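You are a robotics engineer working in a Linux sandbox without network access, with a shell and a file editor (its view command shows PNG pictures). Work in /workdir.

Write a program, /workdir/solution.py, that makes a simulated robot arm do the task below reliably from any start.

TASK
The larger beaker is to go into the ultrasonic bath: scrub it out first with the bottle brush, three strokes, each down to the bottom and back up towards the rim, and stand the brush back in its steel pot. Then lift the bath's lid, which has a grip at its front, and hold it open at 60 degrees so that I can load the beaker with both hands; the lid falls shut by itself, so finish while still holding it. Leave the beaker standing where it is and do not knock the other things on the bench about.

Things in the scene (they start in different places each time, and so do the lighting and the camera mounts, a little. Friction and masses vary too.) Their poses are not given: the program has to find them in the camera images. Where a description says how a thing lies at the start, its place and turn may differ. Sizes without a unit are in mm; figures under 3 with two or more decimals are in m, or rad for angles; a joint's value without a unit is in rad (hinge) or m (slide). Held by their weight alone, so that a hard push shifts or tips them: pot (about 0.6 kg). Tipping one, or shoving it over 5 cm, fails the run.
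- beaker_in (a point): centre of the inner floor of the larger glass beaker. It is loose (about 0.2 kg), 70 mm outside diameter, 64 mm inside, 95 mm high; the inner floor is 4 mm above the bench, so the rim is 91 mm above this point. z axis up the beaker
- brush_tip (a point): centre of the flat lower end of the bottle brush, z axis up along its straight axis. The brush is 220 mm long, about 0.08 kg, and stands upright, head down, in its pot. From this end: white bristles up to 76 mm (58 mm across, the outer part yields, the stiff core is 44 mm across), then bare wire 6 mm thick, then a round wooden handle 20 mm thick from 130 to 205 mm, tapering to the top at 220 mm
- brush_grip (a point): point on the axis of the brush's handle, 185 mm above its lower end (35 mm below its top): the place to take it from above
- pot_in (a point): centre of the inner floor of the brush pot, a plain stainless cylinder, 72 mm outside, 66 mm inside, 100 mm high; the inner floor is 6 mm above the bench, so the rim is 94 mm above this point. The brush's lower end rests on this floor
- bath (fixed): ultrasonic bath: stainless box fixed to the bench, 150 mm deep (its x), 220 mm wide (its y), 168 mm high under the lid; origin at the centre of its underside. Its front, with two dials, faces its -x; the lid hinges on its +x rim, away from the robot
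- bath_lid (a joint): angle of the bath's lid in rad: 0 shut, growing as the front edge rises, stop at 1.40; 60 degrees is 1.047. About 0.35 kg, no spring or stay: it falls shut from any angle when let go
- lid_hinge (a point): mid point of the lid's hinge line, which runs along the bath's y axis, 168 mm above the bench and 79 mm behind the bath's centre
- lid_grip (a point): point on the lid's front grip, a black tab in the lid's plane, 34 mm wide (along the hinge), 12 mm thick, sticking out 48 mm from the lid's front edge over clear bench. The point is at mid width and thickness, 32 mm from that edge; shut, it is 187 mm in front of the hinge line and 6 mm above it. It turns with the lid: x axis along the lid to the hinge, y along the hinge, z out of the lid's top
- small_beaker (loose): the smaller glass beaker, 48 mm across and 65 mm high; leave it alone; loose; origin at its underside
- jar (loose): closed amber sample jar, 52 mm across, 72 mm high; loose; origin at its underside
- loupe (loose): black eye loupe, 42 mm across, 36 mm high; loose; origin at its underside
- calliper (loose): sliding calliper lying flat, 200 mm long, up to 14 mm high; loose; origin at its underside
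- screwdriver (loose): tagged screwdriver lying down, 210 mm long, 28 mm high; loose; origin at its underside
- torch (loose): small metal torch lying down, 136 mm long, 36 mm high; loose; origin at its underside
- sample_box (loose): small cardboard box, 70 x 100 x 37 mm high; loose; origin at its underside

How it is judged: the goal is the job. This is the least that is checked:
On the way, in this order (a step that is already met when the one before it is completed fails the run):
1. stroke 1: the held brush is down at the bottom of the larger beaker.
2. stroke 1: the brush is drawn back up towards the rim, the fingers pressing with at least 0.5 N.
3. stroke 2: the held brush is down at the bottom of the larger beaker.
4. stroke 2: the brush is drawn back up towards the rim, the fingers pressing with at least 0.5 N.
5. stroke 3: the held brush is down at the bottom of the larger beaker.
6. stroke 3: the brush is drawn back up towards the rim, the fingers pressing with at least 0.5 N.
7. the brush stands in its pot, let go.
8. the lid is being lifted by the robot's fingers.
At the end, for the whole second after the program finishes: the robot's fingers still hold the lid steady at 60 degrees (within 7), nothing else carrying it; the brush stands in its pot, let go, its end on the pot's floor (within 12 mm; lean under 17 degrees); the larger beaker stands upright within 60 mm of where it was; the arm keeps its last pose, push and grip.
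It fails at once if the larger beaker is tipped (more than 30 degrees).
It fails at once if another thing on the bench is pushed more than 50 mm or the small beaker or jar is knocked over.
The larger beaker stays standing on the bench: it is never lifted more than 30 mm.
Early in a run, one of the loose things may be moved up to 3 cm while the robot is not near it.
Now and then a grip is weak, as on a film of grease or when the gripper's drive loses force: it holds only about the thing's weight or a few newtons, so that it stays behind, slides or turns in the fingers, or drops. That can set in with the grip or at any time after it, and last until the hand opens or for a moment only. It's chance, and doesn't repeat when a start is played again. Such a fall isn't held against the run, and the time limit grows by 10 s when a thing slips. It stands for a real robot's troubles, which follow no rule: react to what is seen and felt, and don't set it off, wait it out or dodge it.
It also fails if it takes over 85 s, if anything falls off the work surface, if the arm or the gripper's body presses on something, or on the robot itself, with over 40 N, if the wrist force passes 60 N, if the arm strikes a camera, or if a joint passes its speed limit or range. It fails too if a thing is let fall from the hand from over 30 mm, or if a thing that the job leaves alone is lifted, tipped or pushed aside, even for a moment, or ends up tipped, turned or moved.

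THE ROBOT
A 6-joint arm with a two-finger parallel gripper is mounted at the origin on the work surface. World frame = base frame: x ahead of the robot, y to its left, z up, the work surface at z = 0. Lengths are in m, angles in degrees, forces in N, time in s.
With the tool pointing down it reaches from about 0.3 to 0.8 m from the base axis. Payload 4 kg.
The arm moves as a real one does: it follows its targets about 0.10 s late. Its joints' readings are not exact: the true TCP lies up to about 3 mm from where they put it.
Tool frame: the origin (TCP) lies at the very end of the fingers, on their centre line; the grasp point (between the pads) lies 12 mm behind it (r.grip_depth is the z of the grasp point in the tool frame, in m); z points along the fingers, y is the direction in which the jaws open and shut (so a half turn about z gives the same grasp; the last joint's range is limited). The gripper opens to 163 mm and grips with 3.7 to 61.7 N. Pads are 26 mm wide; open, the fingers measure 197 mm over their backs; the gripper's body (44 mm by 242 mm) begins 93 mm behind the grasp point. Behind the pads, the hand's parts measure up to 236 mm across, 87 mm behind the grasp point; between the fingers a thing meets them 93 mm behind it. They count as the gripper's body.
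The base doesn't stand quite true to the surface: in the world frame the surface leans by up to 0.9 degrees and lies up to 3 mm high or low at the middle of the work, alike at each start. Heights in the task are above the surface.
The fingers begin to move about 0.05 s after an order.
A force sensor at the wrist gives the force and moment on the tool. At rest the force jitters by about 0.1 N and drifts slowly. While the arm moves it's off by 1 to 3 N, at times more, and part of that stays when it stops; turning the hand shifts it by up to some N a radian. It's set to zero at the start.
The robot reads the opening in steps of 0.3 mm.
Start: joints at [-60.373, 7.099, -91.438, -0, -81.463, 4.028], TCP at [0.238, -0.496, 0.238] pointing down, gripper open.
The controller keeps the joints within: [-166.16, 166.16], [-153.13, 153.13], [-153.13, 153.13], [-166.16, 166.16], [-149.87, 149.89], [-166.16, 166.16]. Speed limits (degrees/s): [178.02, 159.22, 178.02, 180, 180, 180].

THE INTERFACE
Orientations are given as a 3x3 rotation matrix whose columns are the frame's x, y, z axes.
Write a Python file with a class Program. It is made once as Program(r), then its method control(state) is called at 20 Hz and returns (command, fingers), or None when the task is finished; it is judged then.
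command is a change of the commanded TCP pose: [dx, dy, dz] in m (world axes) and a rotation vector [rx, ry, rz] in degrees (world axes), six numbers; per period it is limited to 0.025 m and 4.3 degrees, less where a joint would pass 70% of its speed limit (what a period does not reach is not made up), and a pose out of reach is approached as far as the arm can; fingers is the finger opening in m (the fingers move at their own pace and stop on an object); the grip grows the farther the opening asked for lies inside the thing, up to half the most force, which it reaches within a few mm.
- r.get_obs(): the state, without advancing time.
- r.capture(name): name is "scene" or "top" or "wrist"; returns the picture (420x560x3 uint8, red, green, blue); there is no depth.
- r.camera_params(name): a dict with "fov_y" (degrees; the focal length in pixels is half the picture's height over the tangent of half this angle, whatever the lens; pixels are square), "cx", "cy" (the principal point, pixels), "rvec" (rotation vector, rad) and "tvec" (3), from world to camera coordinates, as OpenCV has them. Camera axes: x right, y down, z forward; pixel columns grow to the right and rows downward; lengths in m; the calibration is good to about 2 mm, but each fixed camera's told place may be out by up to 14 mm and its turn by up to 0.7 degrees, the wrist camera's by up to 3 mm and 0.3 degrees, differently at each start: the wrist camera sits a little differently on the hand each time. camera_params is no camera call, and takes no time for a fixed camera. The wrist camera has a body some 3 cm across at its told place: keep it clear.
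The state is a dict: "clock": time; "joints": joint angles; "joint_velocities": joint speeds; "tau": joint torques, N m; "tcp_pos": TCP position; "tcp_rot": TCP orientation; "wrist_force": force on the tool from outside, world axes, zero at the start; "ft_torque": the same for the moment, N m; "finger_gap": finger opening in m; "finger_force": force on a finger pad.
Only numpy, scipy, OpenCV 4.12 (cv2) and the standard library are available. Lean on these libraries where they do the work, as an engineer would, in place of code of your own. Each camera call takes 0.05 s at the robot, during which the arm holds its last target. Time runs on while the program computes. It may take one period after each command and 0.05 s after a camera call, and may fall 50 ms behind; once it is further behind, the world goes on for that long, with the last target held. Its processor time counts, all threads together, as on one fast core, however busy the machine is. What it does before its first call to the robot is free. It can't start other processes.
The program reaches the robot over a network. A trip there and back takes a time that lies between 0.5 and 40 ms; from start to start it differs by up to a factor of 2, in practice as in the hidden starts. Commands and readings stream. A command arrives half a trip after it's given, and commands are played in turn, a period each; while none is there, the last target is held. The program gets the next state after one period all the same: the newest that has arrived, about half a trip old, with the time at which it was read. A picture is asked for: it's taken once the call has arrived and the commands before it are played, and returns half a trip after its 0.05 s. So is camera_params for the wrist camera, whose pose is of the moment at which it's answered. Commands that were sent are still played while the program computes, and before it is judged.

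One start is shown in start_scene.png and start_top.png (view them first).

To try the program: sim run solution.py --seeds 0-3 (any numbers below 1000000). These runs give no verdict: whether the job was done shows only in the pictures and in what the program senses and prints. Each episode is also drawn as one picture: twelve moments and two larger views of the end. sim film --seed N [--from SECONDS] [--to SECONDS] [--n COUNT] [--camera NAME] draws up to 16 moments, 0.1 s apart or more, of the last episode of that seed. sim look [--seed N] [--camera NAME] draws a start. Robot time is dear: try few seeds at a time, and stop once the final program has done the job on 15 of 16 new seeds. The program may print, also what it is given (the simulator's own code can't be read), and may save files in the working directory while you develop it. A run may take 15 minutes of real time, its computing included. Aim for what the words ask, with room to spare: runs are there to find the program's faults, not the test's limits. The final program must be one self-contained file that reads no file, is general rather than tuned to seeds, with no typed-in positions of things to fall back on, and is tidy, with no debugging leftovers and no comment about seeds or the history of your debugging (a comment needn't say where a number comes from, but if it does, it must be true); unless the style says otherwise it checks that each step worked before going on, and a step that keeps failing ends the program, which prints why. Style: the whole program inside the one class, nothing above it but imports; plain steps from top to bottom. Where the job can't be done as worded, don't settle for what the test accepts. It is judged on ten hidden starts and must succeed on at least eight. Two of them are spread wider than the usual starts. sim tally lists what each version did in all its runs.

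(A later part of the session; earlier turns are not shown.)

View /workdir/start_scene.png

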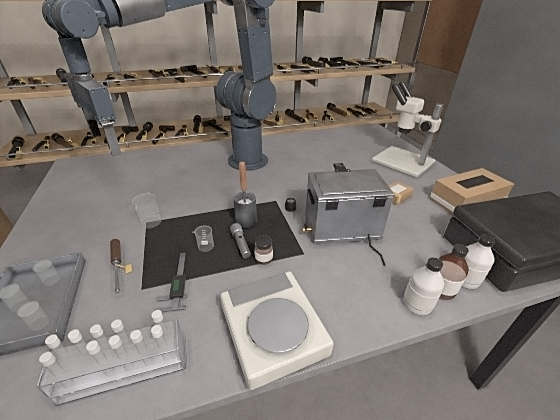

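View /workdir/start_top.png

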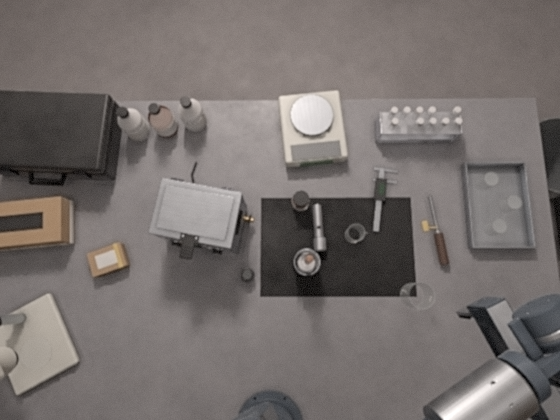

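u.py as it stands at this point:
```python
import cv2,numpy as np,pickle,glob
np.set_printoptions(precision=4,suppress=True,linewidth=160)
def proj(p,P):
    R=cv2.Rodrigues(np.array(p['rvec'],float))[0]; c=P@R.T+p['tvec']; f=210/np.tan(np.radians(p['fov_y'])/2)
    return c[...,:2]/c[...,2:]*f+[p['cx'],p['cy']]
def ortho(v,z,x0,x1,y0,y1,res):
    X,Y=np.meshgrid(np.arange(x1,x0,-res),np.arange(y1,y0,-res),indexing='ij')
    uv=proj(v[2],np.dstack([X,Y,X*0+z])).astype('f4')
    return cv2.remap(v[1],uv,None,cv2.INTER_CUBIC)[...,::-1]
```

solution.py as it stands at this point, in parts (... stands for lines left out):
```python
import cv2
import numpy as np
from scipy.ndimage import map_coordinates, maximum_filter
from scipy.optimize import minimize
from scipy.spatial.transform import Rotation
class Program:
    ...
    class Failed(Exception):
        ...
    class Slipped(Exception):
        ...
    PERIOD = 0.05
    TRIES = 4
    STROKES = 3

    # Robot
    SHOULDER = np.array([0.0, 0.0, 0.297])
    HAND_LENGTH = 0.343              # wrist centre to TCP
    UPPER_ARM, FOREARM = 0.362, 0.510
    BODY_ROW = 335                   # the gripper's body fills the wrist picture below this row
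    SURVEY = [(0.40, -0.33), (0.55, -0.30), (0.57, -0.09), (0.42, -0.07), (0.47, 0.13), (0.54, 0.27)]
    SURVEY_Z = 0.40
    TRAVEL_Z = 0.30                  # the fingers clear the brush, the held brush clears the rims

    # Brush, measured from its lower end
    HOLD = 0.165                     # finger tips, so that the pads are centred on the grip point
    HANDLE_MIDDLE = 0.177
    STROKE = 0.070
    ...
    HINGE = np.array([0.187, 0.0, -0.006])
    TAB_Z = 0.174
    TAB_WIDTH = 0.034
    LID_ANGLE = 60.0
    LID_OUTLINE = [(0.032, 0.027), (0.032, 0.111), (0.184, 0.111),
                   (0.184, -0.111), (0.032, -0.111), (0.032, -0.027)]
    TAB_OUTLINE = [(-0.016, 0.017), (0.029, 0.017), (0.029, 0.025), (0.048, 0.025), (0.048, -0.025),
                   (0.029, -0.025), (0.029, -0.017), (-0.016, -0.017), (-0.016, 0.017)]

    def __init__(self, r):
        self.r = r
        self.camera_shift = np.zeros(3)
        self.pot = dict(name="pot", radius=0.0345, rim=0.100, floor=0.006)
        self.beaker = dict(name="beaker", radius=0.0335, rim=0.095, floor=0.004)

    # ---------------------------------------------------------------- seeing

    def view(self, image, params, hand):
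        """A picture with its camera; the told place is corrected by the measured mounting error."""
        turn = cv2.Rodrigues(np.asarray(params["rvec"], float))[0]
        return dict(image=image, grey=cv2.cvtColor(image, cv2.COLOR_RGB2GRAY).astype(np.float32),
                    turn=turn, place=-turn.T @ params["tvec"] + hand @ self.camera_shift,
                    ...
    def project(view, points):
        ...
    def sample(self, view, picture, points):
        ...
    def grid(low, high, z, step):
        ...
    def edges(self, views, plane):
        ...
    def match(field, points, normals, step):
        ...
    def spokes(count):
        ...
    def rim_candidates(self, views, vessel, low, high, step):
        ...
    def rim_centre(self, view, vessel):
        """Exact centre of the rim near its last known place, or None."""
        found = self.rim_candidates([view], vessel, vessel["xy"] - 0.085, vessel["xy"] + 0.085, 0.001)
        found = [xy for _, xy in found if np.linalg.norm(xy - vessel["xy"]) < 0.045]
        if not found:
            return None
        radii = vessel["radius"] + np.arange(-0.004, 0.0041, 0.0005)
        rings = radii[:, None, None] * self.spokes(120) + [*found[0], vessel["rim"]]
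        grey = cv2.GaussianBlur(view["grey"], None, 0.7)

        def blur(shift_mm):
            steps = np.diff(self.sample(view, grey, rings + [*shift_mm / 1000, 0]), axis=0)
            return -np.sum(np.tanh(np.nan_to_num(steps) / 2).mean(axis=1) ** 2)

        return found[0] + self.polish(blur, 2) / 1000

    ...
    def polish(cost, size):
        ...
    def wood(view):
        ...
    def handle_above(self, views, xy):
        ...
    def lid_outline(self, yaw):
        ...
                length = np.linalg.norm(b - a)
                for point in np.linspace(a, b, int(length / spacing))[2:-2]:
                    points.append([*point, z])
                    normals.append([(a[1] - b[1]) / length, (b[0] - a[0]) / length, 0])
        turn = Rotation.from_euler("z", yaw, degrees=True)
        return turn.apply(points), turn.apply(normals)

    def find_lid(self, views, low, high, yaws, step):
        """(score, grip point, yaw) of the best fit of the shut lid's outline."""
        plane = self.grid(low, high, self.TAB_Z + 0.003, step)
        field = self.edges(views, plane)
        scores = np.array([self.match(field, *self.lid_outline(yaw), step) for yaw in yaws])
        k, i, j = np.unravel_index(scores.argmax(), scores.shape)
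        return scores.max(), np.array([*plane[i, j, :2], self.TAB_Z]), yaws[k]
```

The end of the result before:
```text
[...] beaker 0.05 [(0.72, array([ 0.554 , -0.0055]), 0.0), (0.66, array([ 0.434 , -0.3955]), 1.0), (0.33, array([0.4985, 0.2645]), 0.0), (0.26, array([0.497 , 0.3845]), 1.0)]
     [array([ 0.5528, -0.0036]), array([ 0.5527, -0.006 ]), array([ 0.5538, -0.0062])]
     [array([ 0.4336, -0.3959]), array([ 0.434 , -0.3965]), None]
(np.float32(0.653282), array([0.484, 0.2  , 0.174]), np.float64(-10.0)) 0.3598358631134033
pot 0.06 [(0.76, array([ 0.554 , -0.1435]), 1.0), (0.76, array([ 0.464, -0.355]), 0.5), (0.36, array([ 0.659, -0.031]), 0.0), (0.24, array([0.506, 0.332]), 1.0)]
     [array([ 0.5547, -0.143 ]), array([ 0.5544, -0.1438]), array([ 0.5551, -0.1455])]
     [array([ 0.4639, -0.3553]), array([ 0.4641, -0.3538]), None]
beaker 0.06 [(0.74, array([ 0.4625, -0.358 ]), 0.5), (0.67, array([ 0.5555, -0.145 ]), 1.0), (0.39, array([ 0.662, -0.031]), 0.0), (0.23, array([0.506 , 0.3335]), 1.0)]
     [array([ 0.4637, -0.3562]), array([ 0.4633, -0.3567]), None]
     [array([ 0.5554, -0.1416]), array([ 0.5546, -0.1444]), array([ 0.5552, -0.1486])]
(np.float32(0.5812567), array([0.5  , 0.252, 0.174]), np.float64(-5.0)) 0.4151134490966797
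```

```bash
cd /workdir; python3 - <<'E'
s=open('solution.py').read()
a=s.index('    # ---------------------------------------------------------------- seeing')
job='''        self.brush_in = self.pot
        self.strokes = 0
        self.steps = self.job()

    def control(self, state):
        self.state = state
        try:
            return next(self.steps, None)
        except self.Failed as why:
            print(f"Stopped: {why}")
            return None

    # ---------------------------------------------------------------- the job

    def job(self):
        self.place, self.turn = np.array(self.state["tcp_pos"]), np.array(self.state["tcp_rot"])
        self.fingers = self.state["finger_gap"]
        yield from self.survey()
        yield from self.calibrate_camera()
        yield from self.attempt(self.scrub_and_put_back, self.let_go_of_brush)
        yield from self.measure_lid()
        yield from self.attempt(self.open_lid, self.let_go_of_lid)

    def attempt(self, step, let_go):
        """Run a step; after a slip, let go safely and take the step up again."""
        for _ in range(self.TRIES):
            try:
                return (yield from step())
            except self.Slipped as slip:
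                why = str(slip)
            print(f"{self.state['clock']:.1f} s: {why}")
            yield from let_go()
        raise self.Failed(f"{why} ({self.TRIES} tries)")

    def survey(self):
        """Find the pot, the beaker and the lid roughly, in a sweep over the bench."""
        yield from self.move(self.place + [0, 0, 0.04])
        views = []
        for xy in self.SURVEY:
            yield from self.move([*xy, self.SURVEY_Z], self.hand())
            views.append((yield from self.look()))

        rims = self.rim_candidates(views, self.pot, (0.2, -0.6), (0.78, 0.45), 0.0015)[:4]
        pots = [(score * self.handle_above(views, xy), xy) for score, xy in rims]
        score, self.pot["xy"] = max(pots, key=lambda pot: pot[0], default=(0, None))
        if score < 0.2:
            raise self.Failed("no pot with a brush in it is to be seen")

        rims = self.rim_candidates(views, self.beaker, (0.2, -0.6), (0.78, 0.45), 0.0015)
        rims = [xy for score, xy in rims if score > 0.3 and np.linalg.norm(xy - self.pot["xy"]) > 0.06]
        if not rims:
            raise self.Failed("the larger beaker is not to be seen")
        self.beaker["xy"] = rims[0]

        score, self.tab, self.lid_yaw = self.find_lid(views, (0.25, -0.4), (0.85, 0.6))
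        if score < 0.35:
            raise self.Failed("the bath's lid is not to be seen")

    def calibrate_camera(self):
        """Measure the camera's mounting error: it turns with the hand, and the pot does not."""
        rows, seen = [], []
        for yaw in (50, -50):
            yield from self.move([*self.pot["xy"], self.TRAVEL_Z + 0.01] if not seen else self.place,
                                 self.hand(yaw))
            view = yield from self.look()
            rows.append(np.c_[np.eye(2), -self.turn[:2, :2]])
            seen.append(self.rim_centre(view, self.pot))
        solution = np.linalg.solve(np.vstack(rows), np.hstack(seen))
        self.pot["xy"] = seen[-1]
        if np.linalg.norm(solution[2:]) < 0.008:
            self.pot["xy"], self.camera_shift[:2] = solution[:2], solution[2:]

    def scrub_and_put_back(self):
        """Do the strokes that are left and return the brush, from whichever vessel it stands in."""
        if self.strokes < self.STROKES or self.brush_in is not self.pot:
            yield from self.take_brush()
            while self.strokes < self.STROKES:
                yield from self.carry_brush_to(self.beaker)
                yield from self.lower_brush()
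                yield from self.move(self.place + [0, 0, self.STROKE], speed=0.15, watch=self.feel_grip)
                yield from self.check_brush()
                self.strokes += 1
            yield from self.carry_brush_to(self.pot)
            yield from self.lower_brush()
            yield from self.open_and_rise()
        handle = yield from self.find_handle()
        if np.linalg.norm(handle - self.pot["xy"]) > 0.045:
            raise self.Failed("the brush does not stand upright in its pot")

    def find_handle(self):
        """Look down on the standing brush; returns where the middle of its handle is."""
        yield from self.move([*self.brush_in["xy"], self.TRAVEL_Z], self.hand())
        view = yield from self.look()
        return self.handle_centre(view, self.brush_in)

    def take_brush(self):
        self.fingers = 0.09
        handle = yield from self.find_handle()
        self.fingers = 0.06
        grip_z = self.brush_in["floor"] + self.HOLD
        yield from self.move([*handle, grip_z + 0.075])
        yield from self.move([*handle, grip_z], speed=0.15)
        yield from self.grip("brush", 0.004, 0.024)
        self.slide = 0.0
        self.handle_end = self.held_handle_end((yield from self.look()))
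        yield from self.move([*self.brush_in["xy"], grip_z + 0.025], speed=0.08, watch=self.feel_grip)
        yield from self.check_brush()
        self.bottom = None

    def check_brush(self):
        """Check that the brush still sits in the fingers as it was gripped; returns the view."""
        view = yield from self.look()
        self.feel_grip()
        self.slide = self.held_handle_end(view) - self.handle_end
        if abs(self.slide) > 0.008:
            raise self.Slipped(f"the brush slid {self.slide * 1000:.0f} mm in the fingers")
        return view

    def carry_brush_to(self, vessel):
        if self.brush_in is vessel:
            return
        yield from self.move([*self.place[:2], self.TRAVEL_Z], speed=0.2, watch=self.feel_grip)
        # Stop short, with the camera above the vessel and the brush not yet hiding it.
        yield from self.move([*vessel["xy"] - [0.08, 0], self.TRAVEL_Z], watch=self.feel_grip)
        vessel["xy"] = self.rim_centre((yield from self.look()), vessel)
        yield from self.move([*vessel["xy"], self.TRAVEL_Z], watch=self.feel_grip)
        self.brush_in, self.bottom = vessel, None

    def lower_brush(self):
        """Lower the brush until it is felt to touch the floor of its vessel."""
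        yield from self.settle()
        rest = np.array(self.state["wrist_force"])
        floor = self.brush_in["floor"] + self.HOLD + self.slide
        slow = floor + 0.008 if self.bottom is None else self.bottom + 0.003
        speed = 0.0
        while self.state["wrist_force"][2] - rest[2] < 3.5:
            self.feel_grip()
            if self.place[2] < floor - 0.015:
                raise self.Slipped("the brush meets no floor")
            speed = min(speed + 0.025, 0.12, 0.012 + 4 * max(self.place[2] - slow, 0))
            yield self.send(self.place - [0, 0, speed * self.PERIOD])
        self.bottom = self.state["tcp_pos"][2]
        yield self.send([*self.place[:2], self.bottom])
        if self.bottom > floor + 0.015:
            raise self.Failed(f"the brush sticks in the {self.brush_in['name']}")

    def open_and_rise(self):
        self.fingers = 0.09
        yield from self.wait(2.0, until=lambda: self.state["finger_gap"] > 0.055)
        yield from self.move([*self.place[:2], max(self.place[2], self.TRAVEL_Z)])

    def let_go_of_brush(self):
        yield from self.open_and_rise()

    def measure_lid(self):
        """Fit the lid exactly, in a close picture from above its centre line."""
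        turn = self.hand(self.lid_yaw)
        yield from self.move([*(self.tab + 0.02 * turn[:, 0])[:2], self.TRAVEL_Z + 0.02], turn)
        view = yield from self.look()

        def misfit(change):
            points, normals = self.lid_outline(self.lid_yaw + change[3])
            return -self.edge_fit(view, points + self.tab + change[:3] / 500, normals, width)

        for width in (0.003, 0.001):
            change = self.polish(misfit, 4)
            self.tab, self.lid_yaw = self.tab + change[:3] / 500, self.lid_yaw + change[3]
        if misfit(np.zeros(4)) > -0.4:
            raise self.Failed("the lid's outline does not fit the close picture")
        self.hinge = self.tab + self.lid_frame(0) @ self.HINGE

        # The hand turns with the lid: lean it forward enough for the open lid to be in reach.
        for self.lean in range(25, 56):
            place, turn = self.lid_pose(self.LID_ANGLE)
            if np.linalg.norm(place - self.HAND_LENGTH * turn[:, 2] - self.SHOULDER) < self.WRIST_REACH:
                break

    def lid_frame(self, angle):
        return Rotation.from_euler("ZY", [self.lid_yaw, angle], degrees=True).as_matrix()

    def lid_pose(self, angle):
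        """The hand's pose when it pinches the tab's sides with the lid at this angle."""
        turn = self.hand(self.lid_yaw, self.lean - angle)
        return self.hinge - self.lid_frame(angle) @ (self.HINGE - [0.003, 0, 0]) + 0.016 * turn[:, 2], turn

    def open_lid(self):
        self.fingers, self.angle = 0.065, 0.0
        place, turn = self.lid_pose(0)
        above = place - 0.05 * turn[:, 2]
        yield from self.move([*above[:2], self.TRAVEL_Z - 0.03], turn)
        yield from self.move(above)
        yield from self.move(place, speed=0.12)
        yield from self.grip("lid", self.TAB_WIDTH - 0.008, self.TAB_WIDTH + 0.006)
        yield from self.swing_lid(self.LID_ANGLE, self.feel_grip)
        for _ in range(2):
            yield from self.wait(0.3)
            seen = self.lid_angle((yield from self.look()))
            self.feel_grip()
            if abs(seen - self.LID_ANGLE) > 3.5:
                raise self.Slipped(f"the lid has sunk in the fingers to {seen:.0f} degrees")
        print(f"Done: holding the lid at {seen:.0f} degrees")

    def swing_lid(self, goal, watch):
        """Follow the lid's arc, giving way to forces that do not turn it."""
        rest = np.array(self.state["wrist_force"])
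        start = self.angle
        for share in self.ramp(abs(goal - start) / 30):
            watch()
            self.angle = start + share * (goal - start)
            frame = self.lid_frame(self.angle)
            force = frame.T @ (self.state["wrist_force"] - rest) * [1, 1, 0]
            self.hinge = self.hinge + frame @ (force - np.clip(force, -3, 3)) * 2e-5
            yield self.send(*self.lid_pose(self.angle))

    def let_go_of_lid(self):
        if self.state["finger_gap"] > self.grip_gap - 0.004:
            yield from self.swing_lid(0.0, lambda: None)
        yield from self.open_and_rise()

    # ---------------------------------------------------------------- moving and feeling

    @staticmethod
    def hand(yaw=0.0, lean=0.0):
        """Tool pointing down with the camera ahead, turned by yaw, the fingers leaning forward."""
        return Rotation.from_euler("ZYX", [yaw, -lean, 180], degrees=True).as_matrix()

    def send(self, place, turn=None):
        """The command that makes this pose the target."""
        place, turn = np.array(place, float), self.turn if turn is None else turn
        command = np.r_[place - self.place, Rotation.from_matrix(turn @ self.turn.T).as_rotvec(degrees=True)]
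        self.place, self.turn = place, turn
        return command, self.fingers

    def ramp(self, seconds_at_top_speed):
        """Shares of a motion, one per period, with a smooth start and stop."""
        time = np.linspace(0, 1, int(1.5 * seconds_at_top_speed / self.PERIOD) + 5)[1:]
        return time * time * (3 - 2 * time)

    def move(self, place, turn=None, speed=0.38, watch=lambda: None):
        start, start_turn = self.place, self.turn
        way = np.array(place) - start
        twist = Rotation.from_matrix((self.turn if turn is None else turn) @ start_turn.T)
        for share in self.ramp(max(np.linalg.norm(way) / speed, np.degrees(twist.magnitude()) / 80)):
            watch()
            yield self.send(start + share * way, (twist ** share).as_matrix() @ start_turn)

    def wait(self, seconds, until=lambda: False):
        for _ in range(round(seconds / self.PERIOD)):
            if until():
                return
            yield self.send(self.place)

    def settle(self):
        yield from self.wait(0.15)
        yield from self.wait(0.6, until=lambda: np.abs(self.state["joint_velocities"]).max() < 0.7)

    def look(self):
        yield from self.settle()
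        return self.view(self.r.capture("wrist"), self.r.camera_params("wrist"), self.turn)

    def grip(self, name, narrowest, widest):
        """Close the fingers and check that something of the right width is between them."""
        yield from self.settle()
        self.fingers, self.held = 0.0, name
        yield from self.wait(2.0, until=lambda: self.state["finger_force"] > 15
                             or self.state["finger_gap"] < 0.002)
        yield from self.wait(0.25)
        self.grip_gap = self.state["finger_gap"]
        if not narrowest < self.grip_gap < widest:
            raise self.Slipped(f"the fingers missed the {name}")

    def feel_grip(self):
        if self.state["finger_gap"] < self.grip_gap - 0.004:
            raise self.Slipped(f"the {self.held} slipped out of the fingers")

'''
s=s[:a].rstrip('\n')+'\n'+job+s[a:]
s=s.replace("    UPPER_ARM, FOREARM = 0.362, 0.510\n","    WRIST_REACH = 0.83               # shoulder to wrist centre, with the elbow still well bent\n")
s=s.replace('''    def find_lid(self, views, low, high, yaws, step):
        """(score, grip point, yaw) of the best fit of the shut lid's outline."""
''','''    def find_lid(self, views, low, high):
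        """(score, grip point, yaw) of the best fit of the shut lid's outline."""
        step, yaws = 0.002, np.arange(-50, 51, 2.0)
''')
s=s.replace('''        if not found:
            return None
''','''        if not found:
            raise self.Failed(f"the {vessel['name']} is no longer near where it was seen")
''').replace("known place, or None.","known place.")
s+='''
    def edge_fit(self, view, points, normals, width):
        """Share of an outline that lies on edges in the picture."""
        step = (self.sample(view, view["grey"], points + width * normals)
                - self.sample(view, view["grey"], points - width * normals))
        step = np.abs(np.nan_to_num(step))
        return (step / (step + 10)).mean(axis=-1)

    def lid_angle(self, view):
        """The angle at which the lid's outline best fits the picture."""
        points, normals = self.lid_outline(0)
        play = self.grid((-0.003, -0.003), (0.0031, 0.0031), 0.0, 0.0015).reshape(-1, 1, 3)

        def fit(angle):
            frame = self.lid_frame(angle)
            return self.edge_fit(view, self.hinge + (points + play - self.HINGE) @ frame.T,
                                 normals @ frame.T, 0.0012).max()

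        return max(self.angle + np.arange(-15, 6, 0.5), key=fit)

    def handle_centre(self, view, vessel):
        """Middle of the handle of the brush that stands in this vessel."""
        plane = self.grid(vessel["xy"] - 0.07, vessel["xy"] + 0.07, vessel["floor"] + self.HANDLE_MIDDLE, 0.001)
        mask = (self.sample(view, self.wood(view), plane) > 0.5).astype(np.uint8)
        _, _, stats, centres = cv2.connectedComponentsWithStats(mask)
        found = [plane[0, 0, :2] + centre[::-1] * 0.001
                 for centre, area in zip(centres[1:], stats[1:, cv2.CC_STAT_AREA]) if area > 200]
        if not found:
            raise self.Failed(f"the brush is not to be seen in the {vessel['name']}")
        return min(found, key=lambda xy: np.linalg.norm(xy - vessel["xy"]))

    def held_handle_end(self, view):
        """How far the handle reaches beyond the finger tips."""
        along, across = np.mgrid[0:0.11:0.0005, -0.012:0.012:0.001]
        face = np.dstack([np.full_like(along, 0.009), across, along])
        wood = self.sample(view, self.wood(view), self.place + face @ self.turn.T) > 0.5
        return np.sum(wood.sum(axis=1) > 5) * 0.0005
'''
open('solution.py','w').write(s)
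E
cat > wrap.txt <<'E'


import pickle
Base = Program
class Program(Base):
    def __init__(s, r):
        np.set_printoptions(precision=4,suppress=True,linewidth=160)
        super().__init__(r); s.log=[]; s.views=[]; s.key=None
    def view(s,image,params,hand):
        v=super().view(image,params,hand)
        s.views.append((s.where(),image,params,s.state,s.place.copy(),s.turn.copy(),s.camera_shift.copy())); return v
    def where(s):
        import sys
        f=sys._getframe(2); n=[]
        while f and f.f_code.co_name!='job': n.append(f.f_code.co_name); f=f.f_back
        return '/'.join(n[1:3][::-1])
    def stack(s):
        g=s.steps;n=[]
        while g is not None: n.append(g.gi_code.co_name); g=g.gi_yieldfrom
        return '/'.join(n[1:])
    def say(s,*a): s.notes=getattr(s,'notes',[])+[' '.join(['%.1f'%s.state['clock']]+[str(x) for x in a])]
    def rim_centre(s,v,ves):
        o=super().rim_centre(v,ves); s.say(ves['name'],o,'d',np.round((o-ves['xy'])*1e3,1)); return o
    def handle_centre(s,v,ves):
        o=super().handle_centre(v,ves); s.say('handle',None if o is None else np.round((o-ves['xy'])*1e3,1)); return o
    def held_handle_end(s,v):
        o=super().held_handle_end(v); s.say('end %.1f'%(o*1e3)); return o
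    def lid_angle(s,v):
        o=super().lid_angle(v); s.say('lid',o); return o
    def find_lid(s,*a):
        o=super().find_lid(*a); s.say('lid0 %.2f'%o[0],o[1],o[2]); return o
    def rim_candidates(s,vs,*a):
        o=super().rim_candidates(vs,*a); s.say('sc',np.round([x[0] for x in o[:3]],2)); return o
    def control(s,st):
        if s.key is None: s.key='%.4f'%s.r.camera_params('scene')['tvec'][2]
        try: o=super().control(st)
        except Exception:
            import traceback; print(traceback.format_exc()); o=None
        s.log.append(dict(st,place=s.place.copy(),w=s.stack()))
        if o is None or st['clock']>94:
            print(s.key,'; '.join(s.notes)); print('shift',s.camera_shift,'tab',getattr(s,'tab',0),getattr(s,'lid_yaw',0),getattr(s,'lean',0), 'dhinge', s.hinge-s.tab-s.lid_frame(0)@s.HINGE if hasattr(s,'hinge') else 0,'err',st['tcp_pos']-s.place)
            pickle.dump((s.views,s.log),open(f'd/r_{s.key}.pkl','wb')); return None
        return o
E
cat > go.sh <<'E'
cat solution.py wrap.txt > dev.py; sim run dev.py --seeds $1
E
sh go.sh 0
```

```text
seed 0: ran (50.21 s, 1.22 s of it while the program computed)
  peaks (forces smoothed over 0.04 s; joint_speed as a share of its limit): {'wrist_N': 11.47, 'joint_speed': 0.41}
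  printed:
    Done: holding the lid at 62 degrees
    1.3909 8.1 sc [0.75 0.51 0.25]; 8.1 sc [0.69 0.49 0.28]; 8.1 lid0 0.71 [0.482 0.2   0.174] -10.0; 12.1 sc [0.8  0.22 0.2 ]; 12.1 pot [ 0.4346 -0.3973] d [ 0.6 -5.8]; 14.4 sc [0.78 0.22 0.22]; 14.4 pot [ 0.435  -0.3943] d [ 1.  -2.8]; 15.8 handle [-4.1 -2.5]; 18.0 end 37.0; 18.9 end 37.5; 21.9 sc [0.84 0.21 0.21]; 21.9 beaker [ 0.5555 -0.0071] d [ 1.5 -2.6]; 26.0 end 40.5; 28.7 end 40.5; 31.4 end 40.5; 34.1 sc [0.97 0.3  0.25]; 34.1 pot [ 0.4359 -0.3957] d [-0.3  0.3]; 38.9 handle [ 0.7 -1.1]; 48.2 lid 61.5; 48.8 lid 61.5
    shift [0.002  0.0003 0.    ] tab [0.4865 0.1992 0.1732] -10.868509682004929 28 dhinge [-0.0003 -0.      0.0012] err [ 0.0004 -0.0005  0.0006]
seed 0 drawn, picture: /workdir/pics/film_6_0.png
1 run
```

View /workdir/pics/film_6_0.png

```bash
cd /workdir; cat > show.py <<'E'
from u import *
import sys
V,L=pickle.load(open(f'd/r_{sys.argv[1]}.pkl','rb'))
a=int(sys.argv[2]) if len(sys.argv)>2 else 6
I=[]
for v in V[a:a+16]:
    i=v[1][:350,:,::-1].copy(); cv2.putText(i,'%.1f %s'%(v[3]['clock'],v[0]),(5,15),0,.5,(0,255,255)); I.append(i)
while len(I)%4: I.append(I[0]*0)
cv2.imwrite('m.png',np.vstack([np.hstack(I[i:i+4]) for i in range(0,len(I),4)]))
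E
cat > lg.py <<'E'
from u import *
import sys
V,L=pickle.load(open(f'd/r_{sys.argv[1]}.pkl','rb'))
for s in [s for s in L if float(sys.argv[2])<=s['clock']<=float(sys.argv[3])][::int(sys.argv[4])]:
    print('%.2f'%s['clock'],np.round(s['tcp_pos']*1e3,1),np.round(s['wrist_force'],1),'%.1f %.1f'%(s['finger_gap']*1e3,s['finger_force']),'/'.join(s['w'].split('/')[-2:]))
E
python3 show.py 1.3909; python3 lg.py 1.3909 17 49 4
```

View /workdir/m.png

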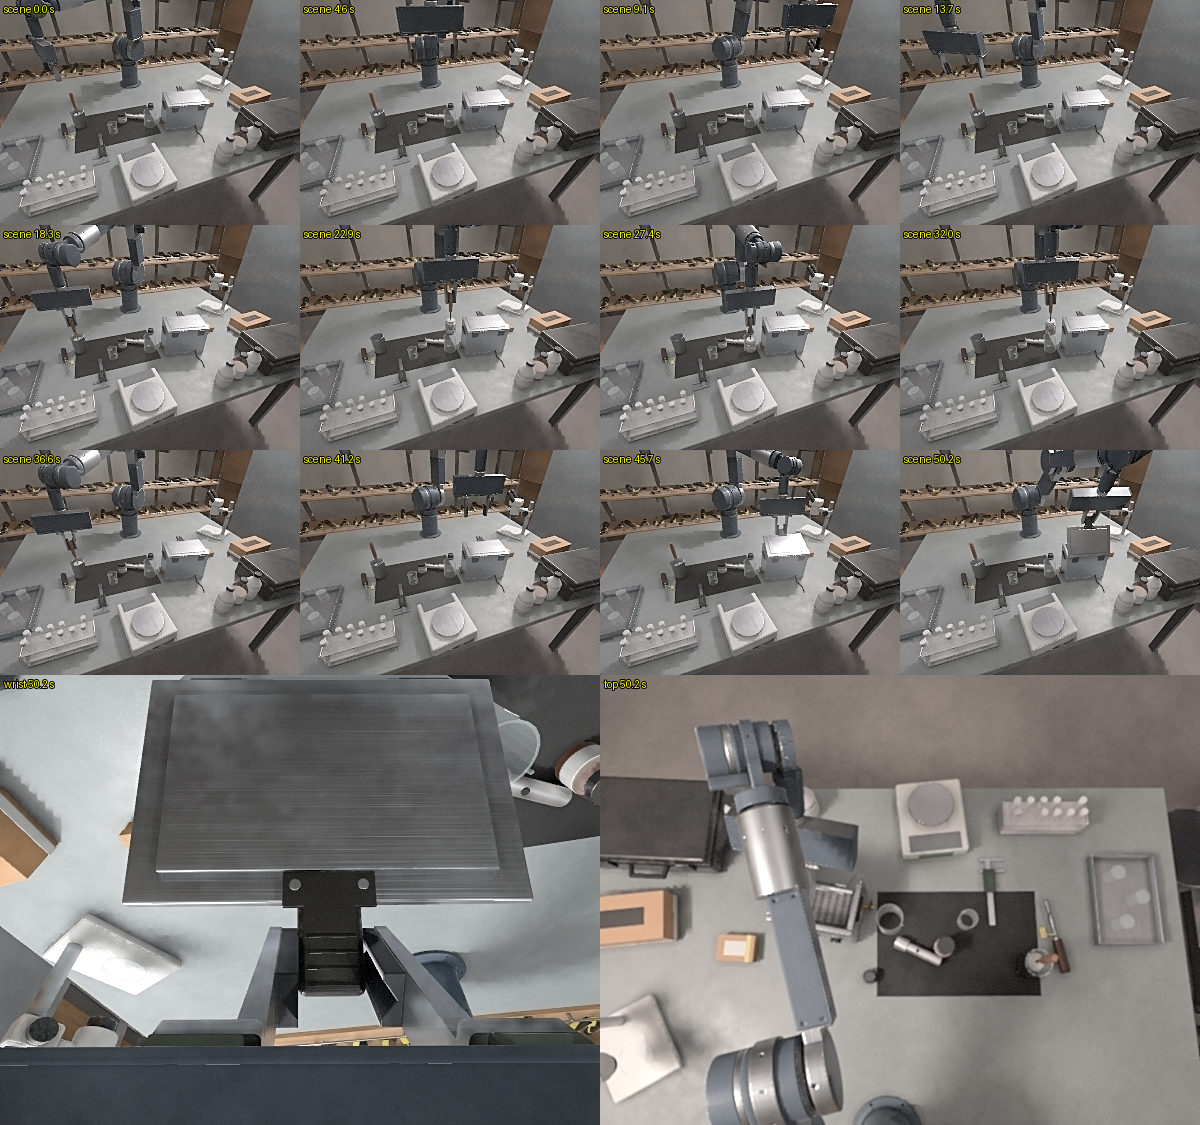

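```text
17.02 [ 431.9 -398.8  184.5] [-0.9 -0.   0.7] 59.9 0.0 take_brush/move
17.23 [ 431.8 -398.7  171.8] [-0.6 -0.3 -0.7] 59.9 0.0 settle/wait
17.43 [ 432.1 -398.9  171.3] [-0.7 -0.3 -0.1] 55.8 0.0 grip/wait
17.62 [ 432.1 -398.9  171.3] [-0.4 -0.6 -0.5] 19.5 24.1 grip/wait
17.82 [ 432.1 -398.9  171.3] [-0.7 -0.4 -0.8] 19.2 30.8 grip/wait
18.02 [ 432.1 -398.9  171.3] [-0.7 -0.3 -0.7] 19.2 30.8 take_brush/move
18.27 [ 432.  -398.9  171.7] [-0.6 -0.5 -1.3] 19.2 30.8 take_brush/move
18.48 [ 432.9 -398.7  182.4] [-0.6 -0.2 -1.2] 19.2 30.8 take_brush/move
18.68 [ 435.8 -397.5  194.2] [-0.5 -0.  -0.6] 19.2 30.8 take_brush/move
18.88 [ 436.5 -396.7  197.1] [-0.7 -0.1 -0.9] 19.2 30.8 carry_brush_to/move
19.13 [ 435.4 -395.8  199.4] [-1.1 -0.6 -1.6] 19.2 30.8 carry_brush_to/move
19.33 [ 436.1 -396.3  222.7] [-1.2 -0.9 -2.1] 19.2 30.8 carry_brush_to/move
19.53 [ 436.7 -396.8  255.7] [-1.2 -0.5 -0.8] 19.2 30.8 carry_brush_to/move
19.73 [ 436.8 -396.9  285.4] [-1.3 -0.1 -0.2] 19.2 30.8 carry_brush_to/move
19.93 [ 436.9 -396.9  300.7] [-0.8 -0.4 -0.1] 19.2 30.8 carry_brush_to/move
20.13 [ 438.  -388.   301.8] [-0.1 -1.9 -0.7] 19.2 30.8 carry_brush_to/move
20.33 [ 439.8 -352.9  300.8] [-0.6 -1.1 -1.1] 19.2 30.8 carry_brush_to/move
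20.53 [ 444.7 -301.4  301.6] [-1.1 -1.  -0.4] 19.2 30.8 carry_brush_to/move
20.73 [ 450.5 -238.8  301.8] [-2.1 -0.4 -2.5] 19.2 30.8 carry_brush_to/move
20.93 [ 457.1 -172.2  302.1] [-1.3 -1.  -1.1] 19.2 30.8 carry_brush_to/move
21.13 [ 463.8 -108.4  302.1] [-0.3  1.3 -0.2] 19.2 30.8 carry_brush_to/move
21.33 [469.2 -54.3 302. ] [ 0.2  0.5 -0.6] 19.2 30.8 carry_brush_to/move
21.53 [472. -17. 302.] [-1.7  0.9 -0.3] 19.2 30.8 carry_brush_to/move
21.73 [472.9  -4.2 300.3] [-0.6  0.4 -0.8] 19.2 30.8 settle/wait
21.98 [474.   -4.1 300.6] [-1.  -0.1 -0.7] 19.2 30.8 carry_brush_to/move
22.18 [491.7  -4.3 302.9] [-1.7  0.1 -1.5] 19.2 30.8 carry_brush_to/move
22.38 [538.9  -5.7 300.7] [ 0.1  0.7 -1.1] 19.2 30.8 carry_brush_to/move
22.58 [557.   -6.5 297.8] [-0.6 -0.2 -1.3] 19.2 30.8 settle/wait
22.78 [556.   -7.1 303.3] [-0.7 -0.2 -0.7] 19.2 30.8 settle/wait
22.98 [555.   -7.5 301.6] [-1.7 -0.1 -0.4] 19.2 30.8 scrub_and_put_back/lower_brush
23.18 [555.5  -7.5 282.5] [-1.6  0.2 -1.2] 19.2 30.8 scrub_and_put_back/lower_brush
23.38 [555.   -7.6 256.4] [-0.8 -0.3 -0.5] 19.2 30.8 scrub_and_put_back/lower_brush
23.58 [555.6  -7.5 233.1] [ 0.2  0.1 -0.5] 19.2 30.8 scrub_and_put_back/lower_brush
23.78 [555.6  -7.5 209. ] [0.2 0.5 0. ] 19.2 30.8 scrub_and_put_back/lower_brush
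23.98 [555.   -7.6 188.8] [-0.5 -0.4 -0.9] 19.2 30.8 scrub_and_put_back/lower_brush
24.18 [555.8  -7.5 181.4] [-0.7 -0.1 -0.6] 19.2 30.8 scrub_and_put_back/lower_brush
24.38 [555.9  -7.5 178.1] [-0.8 -0.3 -0.7] 19.2 30.8 scrub_and_put_back/lower_brush
24.58 [555.8  -7.5 175.5] [-0.7  0.  -0.3] 19.2 30.8 scrub_and_put_back/lower_brush
24.78 [555.7  -7.5 172.9] [-1.2  0.  -0.6] 19.2 30.8 scrub_and_put_back/lower_brush
24.98 [556.1  -7.5 171.7] [-0.8  0.7 10.2] 19.2 30.8 scrub_and_put_back/move
25.18 [553.5  -7.6 173.4] [-1.2 -0.6 -2. ] 19.2 30.8 scrub_and_put_back/move
25.38 [555.1  -7.6 195.2] [-1.6 -0.  -0.9] 19.2 30.8 scrub_and_put_back/move
25.58 [556.1  -7.5 220.6] [ 0.3 -0.6 -1.3] 19.2 30.8 scrub_and_put_back/move
25.78 [556.1  -7.5 238.2] [-0.8  0.3 -0.4] 19.2 30.8 scrub_and_put_back/move
25.98 [556.   -7.5 242.8] [-0.8 -0.1 -0.6] 19.2 30.8 settle/wait
26.23 [555.9  -7.5 242.8] [-0.6 -0.2 -0.6] 19.2 30.8 scrub_and_put_back/lower_brush
26.43 [557.4  -7.4 238. ] [-0.3 -1.1  0.2] 19.2 30.8 scrub_and_put_back/lower_brush
26.63 [555.2  -7.6 211.3] [-1.3  0.7 -0.6] 19.2 30.8 scrub_and_put_back/lower_brush
26.83 [554.9  -7.6 188.6] [-1.9 -0.2 -1.5] 19.2 30.8 scrub_and_put_back/lower_brush
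27.03 [555.7  -7.5 179.6] [-0.7 -0.3 -0.5] 19.2 30.8 scrub_and_put_back/lower_brush
27.23 [555.9  -7.5 175.8] [-0.6  0.  -1. ] 19.2 30.8 scrub_and_put_back/lower_brush
27.43 [555.8  -7.5 173.2] [-0.5 -0.2 -0.6] 19.2 30.8 scrub_and_put_back/lower_brush
27.63 [556.4  -7.5 171.7] [-0.8  0.9 11.5] 19.2 30.8 scrub_and_put_back/move
27.83 [554.8  -7.6 172. ] [-0.9  0.2 -1.4] 19.2 30.8 scrub_and_put_back/move
28.03 [554.2  -7.6 188.2] [-0.1  0.1 -0.5] 19.2 30.8 scrub_and_put_back/move
28.23 [556.1  -7.5 214.9] [-1.3  0.1 -1. ] 19.2 30.8 scrub_and_put_back/move
28.43 [556.1  -7.5 234.7] [-1.5 -0.6 -0.2] 19.2 30.8 scrub_and_put_back/move
28.63 [556.1  -7.5 242.7] [-0.5 -0.1 -0.6] 19.2 30.8 settle/wait
28.88 [555.9  -7.5 242.7] [-0.5 -0.  -0.8] 19.2 30.8 scrub_and_put_back/lower_brush
29.08 [556.8  -7.5 241.2] [-0.5  0.1  0.3] 19.2 30.8 scrub_and_put_back/lower_brush
29.28 [555.8  -7.5 218.5] [-2.  -0.6 -0.9] 19.2 30.8 scrub_and_put_back/lower_brush
29.48 [554.9  -7.6 193. ] [-0.5  0.4 -1.3] 19.2 30.8 scrub_and_put_back/lower_brush
29.68 [555.4  -7.5 180.9] [-0.9 -0.  -1.4] 19.2 30.8 scrub_and_put_back/lower_brush
29.88 [555.9  -7.5 176.5] [-0.6 -0.  -0.8] 19.2 30.8 scrub_and_put_back/lower_brush
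30.08 [555.9  -7.5 173.9] [-0.6 -0.2 -0.6] 19.2 30.8 scrub_and_put_back/lower_brush
30.28 [556.2  -7.5 171.7] [-0.1  0.8 11.3] 19.2 30.8 scrub_and_put_back/lower_brush
30.48 [555.9  -7.5 171.7] [-0.1  0.6  8.9] 19.2 30.8 scrub_and_put_back/move
30.68 [553.4  -7.7 181.8] [-1.3 -0.4 -0.8] 19.2 30.8 scrub_and_put_back/move
30.88 [556.   -7.5 208.7] [-0.8 -0.1 -0.6] 19.2 30.8 scrub_and_put_back/move
31.08 [556.1  -7.5 230.5] [-0.6 -0.3 -0.2] 19.2 30.8 scrub_and_put_back/move
31.28 [556.2  -7.5 242.2] [-0.5  0.4 -0.7] 19.2 30.8 settle/wait
31.54 [555.5  -7.5 242.7] [-0.4 -0.1 -0.8] 19.2 30.8 carry_brush_to/move
31.74 [554.5  -7.6 257.3] [-0.9  0.9 -0.9] 19.2 30.8 carry_brush_to/move
31.94 [556.5  -7.5 288.3] [-0.9 -0.6 -0.7] 19.2 30.8 carry_brush_to/move
32.14 [556.6  -7.7 301.9] [-0.7  0.3 -0. ] 19.2 30.8 carry_brush_to/move
32.34 [549.9 -20.5 301.5] [ 0.2 -0.  -1.5] 19.2 30.8 carry_brush_to/move
32.54 [530.7 -54.2 301.1] [-0.6  0.4  0.1] 19.2 30.8 carry_brush_to/move
32.74 [ 506.  -101.9  301.7] [0.  0.6 0.1] 19.2 30.8 carry_brush_to/move
32.94 [ 476.6 -158.8  301.9] [-0.7 -0.6 -1.6] 19.2 30.8 carry_brush_to/move
33.14 [ 445.4 -219.7  302.1] [ 1.   0.7 -1.8] 19.2 30.8 carry_brush_to/move
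33.34 [ 412.9 -278.1  301.2] [ 0.1 -0.9 -0. ] 19.2 30.8 carry_brush_to/move
33.54 [ 386.  -330.4  301.2] [-1.  -1.5  0.4] 19.2 30.8 carry_brush_to/move
33.74 [ 365.6 -370.5  300.8] [-0.3 -1.1 -1.4] 19.2 30.8 carry_brush_to/move
33.94 [ 355.5 -393.1  300.9] [-0.5 -0.9 -0.3] 19.2 30.8 settle/wait
34.19 [ 355.2 -396.4  300.7] [-0.8 -0.1 -1. ] 19.2 30.8 carry_brush_to/move
34.39 [ 373.6 -397.7  302.8] [-2.9 -0.8 -1. ] 19.2 30.8 carry_brush_to/move
34.59 [ 420.1 -398.4  301.1] [-0.3 -1.  -0.7] 19.2 30.8 carry_brush_to/move
34.79 [ 437.3 -397.5  298.9] [-0.2  0.1 -1.1] 19.2 30.8 settle/wait
34.99 [ 436.6 -396.9  302.7] [-0.6 -0.2 -0.9] 19.2 30.8 settle/wait
35.19 [ 435.6 -395.9  300.7] [-0.9 -0.   0. ] 19.2 30.8 scrub_and_put_back/lower_brush
35.39 [ 435.9 -396.1  283.3] [-0.5 -0.1 -0.3] 19.2 30.8 scrub_and_put_back/lower_brush
35.59 [ 435.5 -395.8  257.1] [-0.2 -0.8 -0.7] 19.2 30.8 scrub_and_put_back/lower_brush
35.79 [ 435.9 -396.2  233. ] [-0.2  0.5 -0.9] 19.2 30.8 scrub_and_put_back/lower_brush
35.99 [ 436.  -396.2  209.1] [-0.5 -0.7 -0.6] 19.2 30.8 scrub_and_put_back/lower_brush
36.19 [ 435.6 -395.9  191.4] [-1.2 -0.1 -1.3] 19.2 30.8 scrub_and_put_back/lower_brush
36.39 [ 436.2 -396.4  185.5] [-1.  -0.1 -0.9] 19.2 30.8 scrub_and_put_back/lower_brush
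36.59 [ 436.3 -396.3  182.5] [-0.7  0.1 -0.6] 19.2 30.8 scrub_and_put_back/lower_brush
36.79 [ 436.2 -396.2  179.9] [-0.8 -0.  -0.8] 19.2 30.8 scrub_and_put_back/lower_brush
36.99 [ 436.1 -396.2  177.4] [-0.4 -0.1 -0.6] 19.2 30.8 scrub_and_put_back/lower_brush
37.19 [ 436.1 -396.1  175. ] [-0.5 -0.4 -0.6] 19.2 30.8 scrub_and_put_back/lower_brush
37.39 [ 436.1 -396.1  172.5] [-0.6 -0.5 -0.6] 19.2 30.8 scrub_and_put_back/lower_brush
37.59 [ 436.4 -396.4  171.1] [-0.9  0.8 11.5] 19.2 30.8 open_and_rise/wait
37.79 [ 436.3 -396.3  170.9] [-0.9 -0.2 -0.2] 40.7 0.0 open_and_rise/wait
37.99 [ 435.5 -395.7  171. ] [-0.2 -0.3 -0.2] 79.7 0.0 open_and_rise/move
38.19 [ 433.7 -394.2  194.7] [-0.8 -0.3  0.2] 90.0 0.0 open_and_rise/move
38.39 [ 435.6 -395.7  250.6] [-0.6 -1.1  1. ] 90.0 0.0 open_and_rise/move
38.59 [ 436.8 -396.7  294.3] [-1.2 -0.2  0.7] 90.0 0.0 find_handle/move
38.79 [ 436.7 -396.3  301.2] [-0.4 -0.2 -0.2] 90.0 0.0 settle/wait
39.04 [ 436.5 -396.2  301.2] [-0.5 -0.  -0.1] 90.0 0.0 measure_lid/move
39.24 [ 436.6 -389.4  299.9] [-1.6 -0.3 -0.5] 90.0 0.0 measure_lid/move
39.44 [ 439.  -363.3  301.5] [-1.6 -0.6  0.9] 90.0 0.0 measure_lid/move
39.64 [ 443.6 -322.2  303.6] [ 0.5  0.6 -0.2] 90.0 0.0 measure_lid/move
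39.84 [ 449.4 -269.2  305.5] [-1.2 -0.8 -0. ] 90.0 0.0 measure_lid/move
40.04 [ 457.3 -207.6  307.8] [-1.8  0.6 -0.4] 90.0 0.0 measure_lid/move
40.24 [ 464.6 -140.1  310.3] [-1.6 -0.5  1. ] 90.0 0.0 measure_lid/move
40.44 [472.2 -70.5 312.7] [-0.4 -0.  -0.3] 90.0 0.0 measure_lid/move
40.64 [477.5  -2.4 313.6] [-0.4 -1.1  0.8] 90.0 0.0 measure_lid/move
40.84 [484.6  60.8 316.3] [-1.3 -0.   0.8] 90.0 0.0 measure_lid/move
41.04 [490.5 115.8 317.9] [-1.2 -0.2  0.4] 90.0 0.0 measure_lid/move
41.24 [495.3 159.1 319.2] [-0.2 -0.4  0.2] 90.0 0.0 measure_lid/move
41.44 [498.9 187.1 320.3] [-0.4  0.  -1. ] 90.0 0.0 measure_lid/move
41.64 [501.5 196.2 320.5] [-0.6  0.2  0. ] 90.0 0.0 settle/wait
42.02 [503.6 195.8 320.2] [ 0.3 -0.3  0.4] 77.9 0.0 open_lid/move
42.23 [497.2 196.7 305.2] [1.3 0.5 0.8] 65.2 0.0 open_lid/move
42.42 [482.4 198.  286.9] [-0.8 -0.4 -0.2] 64.9 0.0 open_lid/move
42.62 [471.8 200.  272. ] [-1.3 -0.2 -0.6] 64.9 0.0 open_lid/move
42.83 [476.6 204.2 257.9] [1.3 0.7 0.5] 64.9 0.0 open_lid/move
43.02 [474.  202.7 212.9] [-0.4  0.4 -1.2] 64.9 0.0 open_lid/move
43.23 [475.7 202.2 202.6] [-0.8 -0.1  0.5] 64.9 0.0 open_lid/move
43.42 [482.9 201.  192.1] [-0.4 -0.4  0.1] 64.9 0.0 open_lid/move
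43.62 [490.1 197.8 172.5] [-0.3 -0.1 -0.2] 64.9 0.0 open_lid/move
43.83 [496.  196.5 160.8] [-0.1 -0.  -0.4] 64.9 0.0 settle/wait
44.02 [497.  196.5 159.3] [-0.3 -0.2 -0.2] 64.9 0.0 grip/wait
44.23 [497.  196.6 159.3] [-1.2  1.4 -0.4] 34.2 5.4 grip/wait
44.42 [497.1 196.7 159.4] [-3.4  4.3 -1.8] 33.9 30.8 grip/wait
44.62 [497.1 196.7 159.4] [-3.4  4.1 -1.8] 33.9 30.8 open_lid/swing_lid
44.83 [497.  196.8 161.4] [ 5.7  4.4 -3.2] 33.9 30.9 open_lid/swing_lid
45.02 [496.8 196.8 167.7] [ 1.4  5.9 -2.8] 33.9 30.9 open_lid/swing_lid
45.23 [497.  196.9 176.8] [-1.8  5.8 -2. ] 33.9 30.9 open_lid/swing_lid
45.42 [497.9 196.8 188.7] [-2.4  6.7 -2.4] 33.9 30.9 open_lid/swing_lid
45.62 [500.  196.4 202.6] [-3.   6.8 -1.6] 33.9 30.9 open_lid/swing_lid
45.83 [503.6 195.8 217.9] [-4.2  6.7 -0.4] 33.9 30.8 open_lid/swing_lid
46.02 [508.9 194.8 233.8] [-4.3  5.6 -0. ] 33.9 30.8 open_lid/swing_lid
46.23 [515.9 193.4 249.6] [-5.4  5.1  2.1] 33.9 30.9 open_lid/swing_lid
46.42 [524.4 191.8 264.7] [-4.8  5.9  1.1] 33.9 30.9 open_lid/swing_lid
46.62 [534.1 189.9 278.4] [-5.1  3.2  3.3] 33.9 30.9 open_lid/swing_lid
46.83 [544.2 187.8 290.3] [-6.1  2.9  3.7] 33.9 31.0 open_lid/swing_lid
47.02 [554.  185.8 300.1] [-5.2  2.   4.2] 33.9 31.0 open_lid/swing_lid
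47.23 [562.9 184.  307.8] [-3.9  1.7  3.8] 33.9 31.0 open_lid/swing_lid
47.42 [570.1 182.6 313.3] [-4.4  1.1  5.7] 33.9 31.0 open_lid/swing_lid
47.62 [574.8 181.6 316.6] [-5.2  0.7  5.6] 33.9 31.0 open_lid/swing_lid
47.83 [576.5 181.3 317.7] [-4.2  0.6  4.8] 33.9 31.0 open_lid/wait
48.02 [576.5 181.3 317.7] [-2.2 -0.6  1. ] 33.9 31.0 settle/wait
48.23 [576.6 181.3 317.8] [-0.7 -0.9 -2.9] 33.9 31.0 open_lid/wait
48.53 [576.6 181.3 317.9] [-0.5 -1.5 -3.2] 33.9 31.1 open_lid/wait
48.73 [576.6 181.3 317.9] [ 0.  -1.6 -3.9] 33.9 31.1 settle/wait
```

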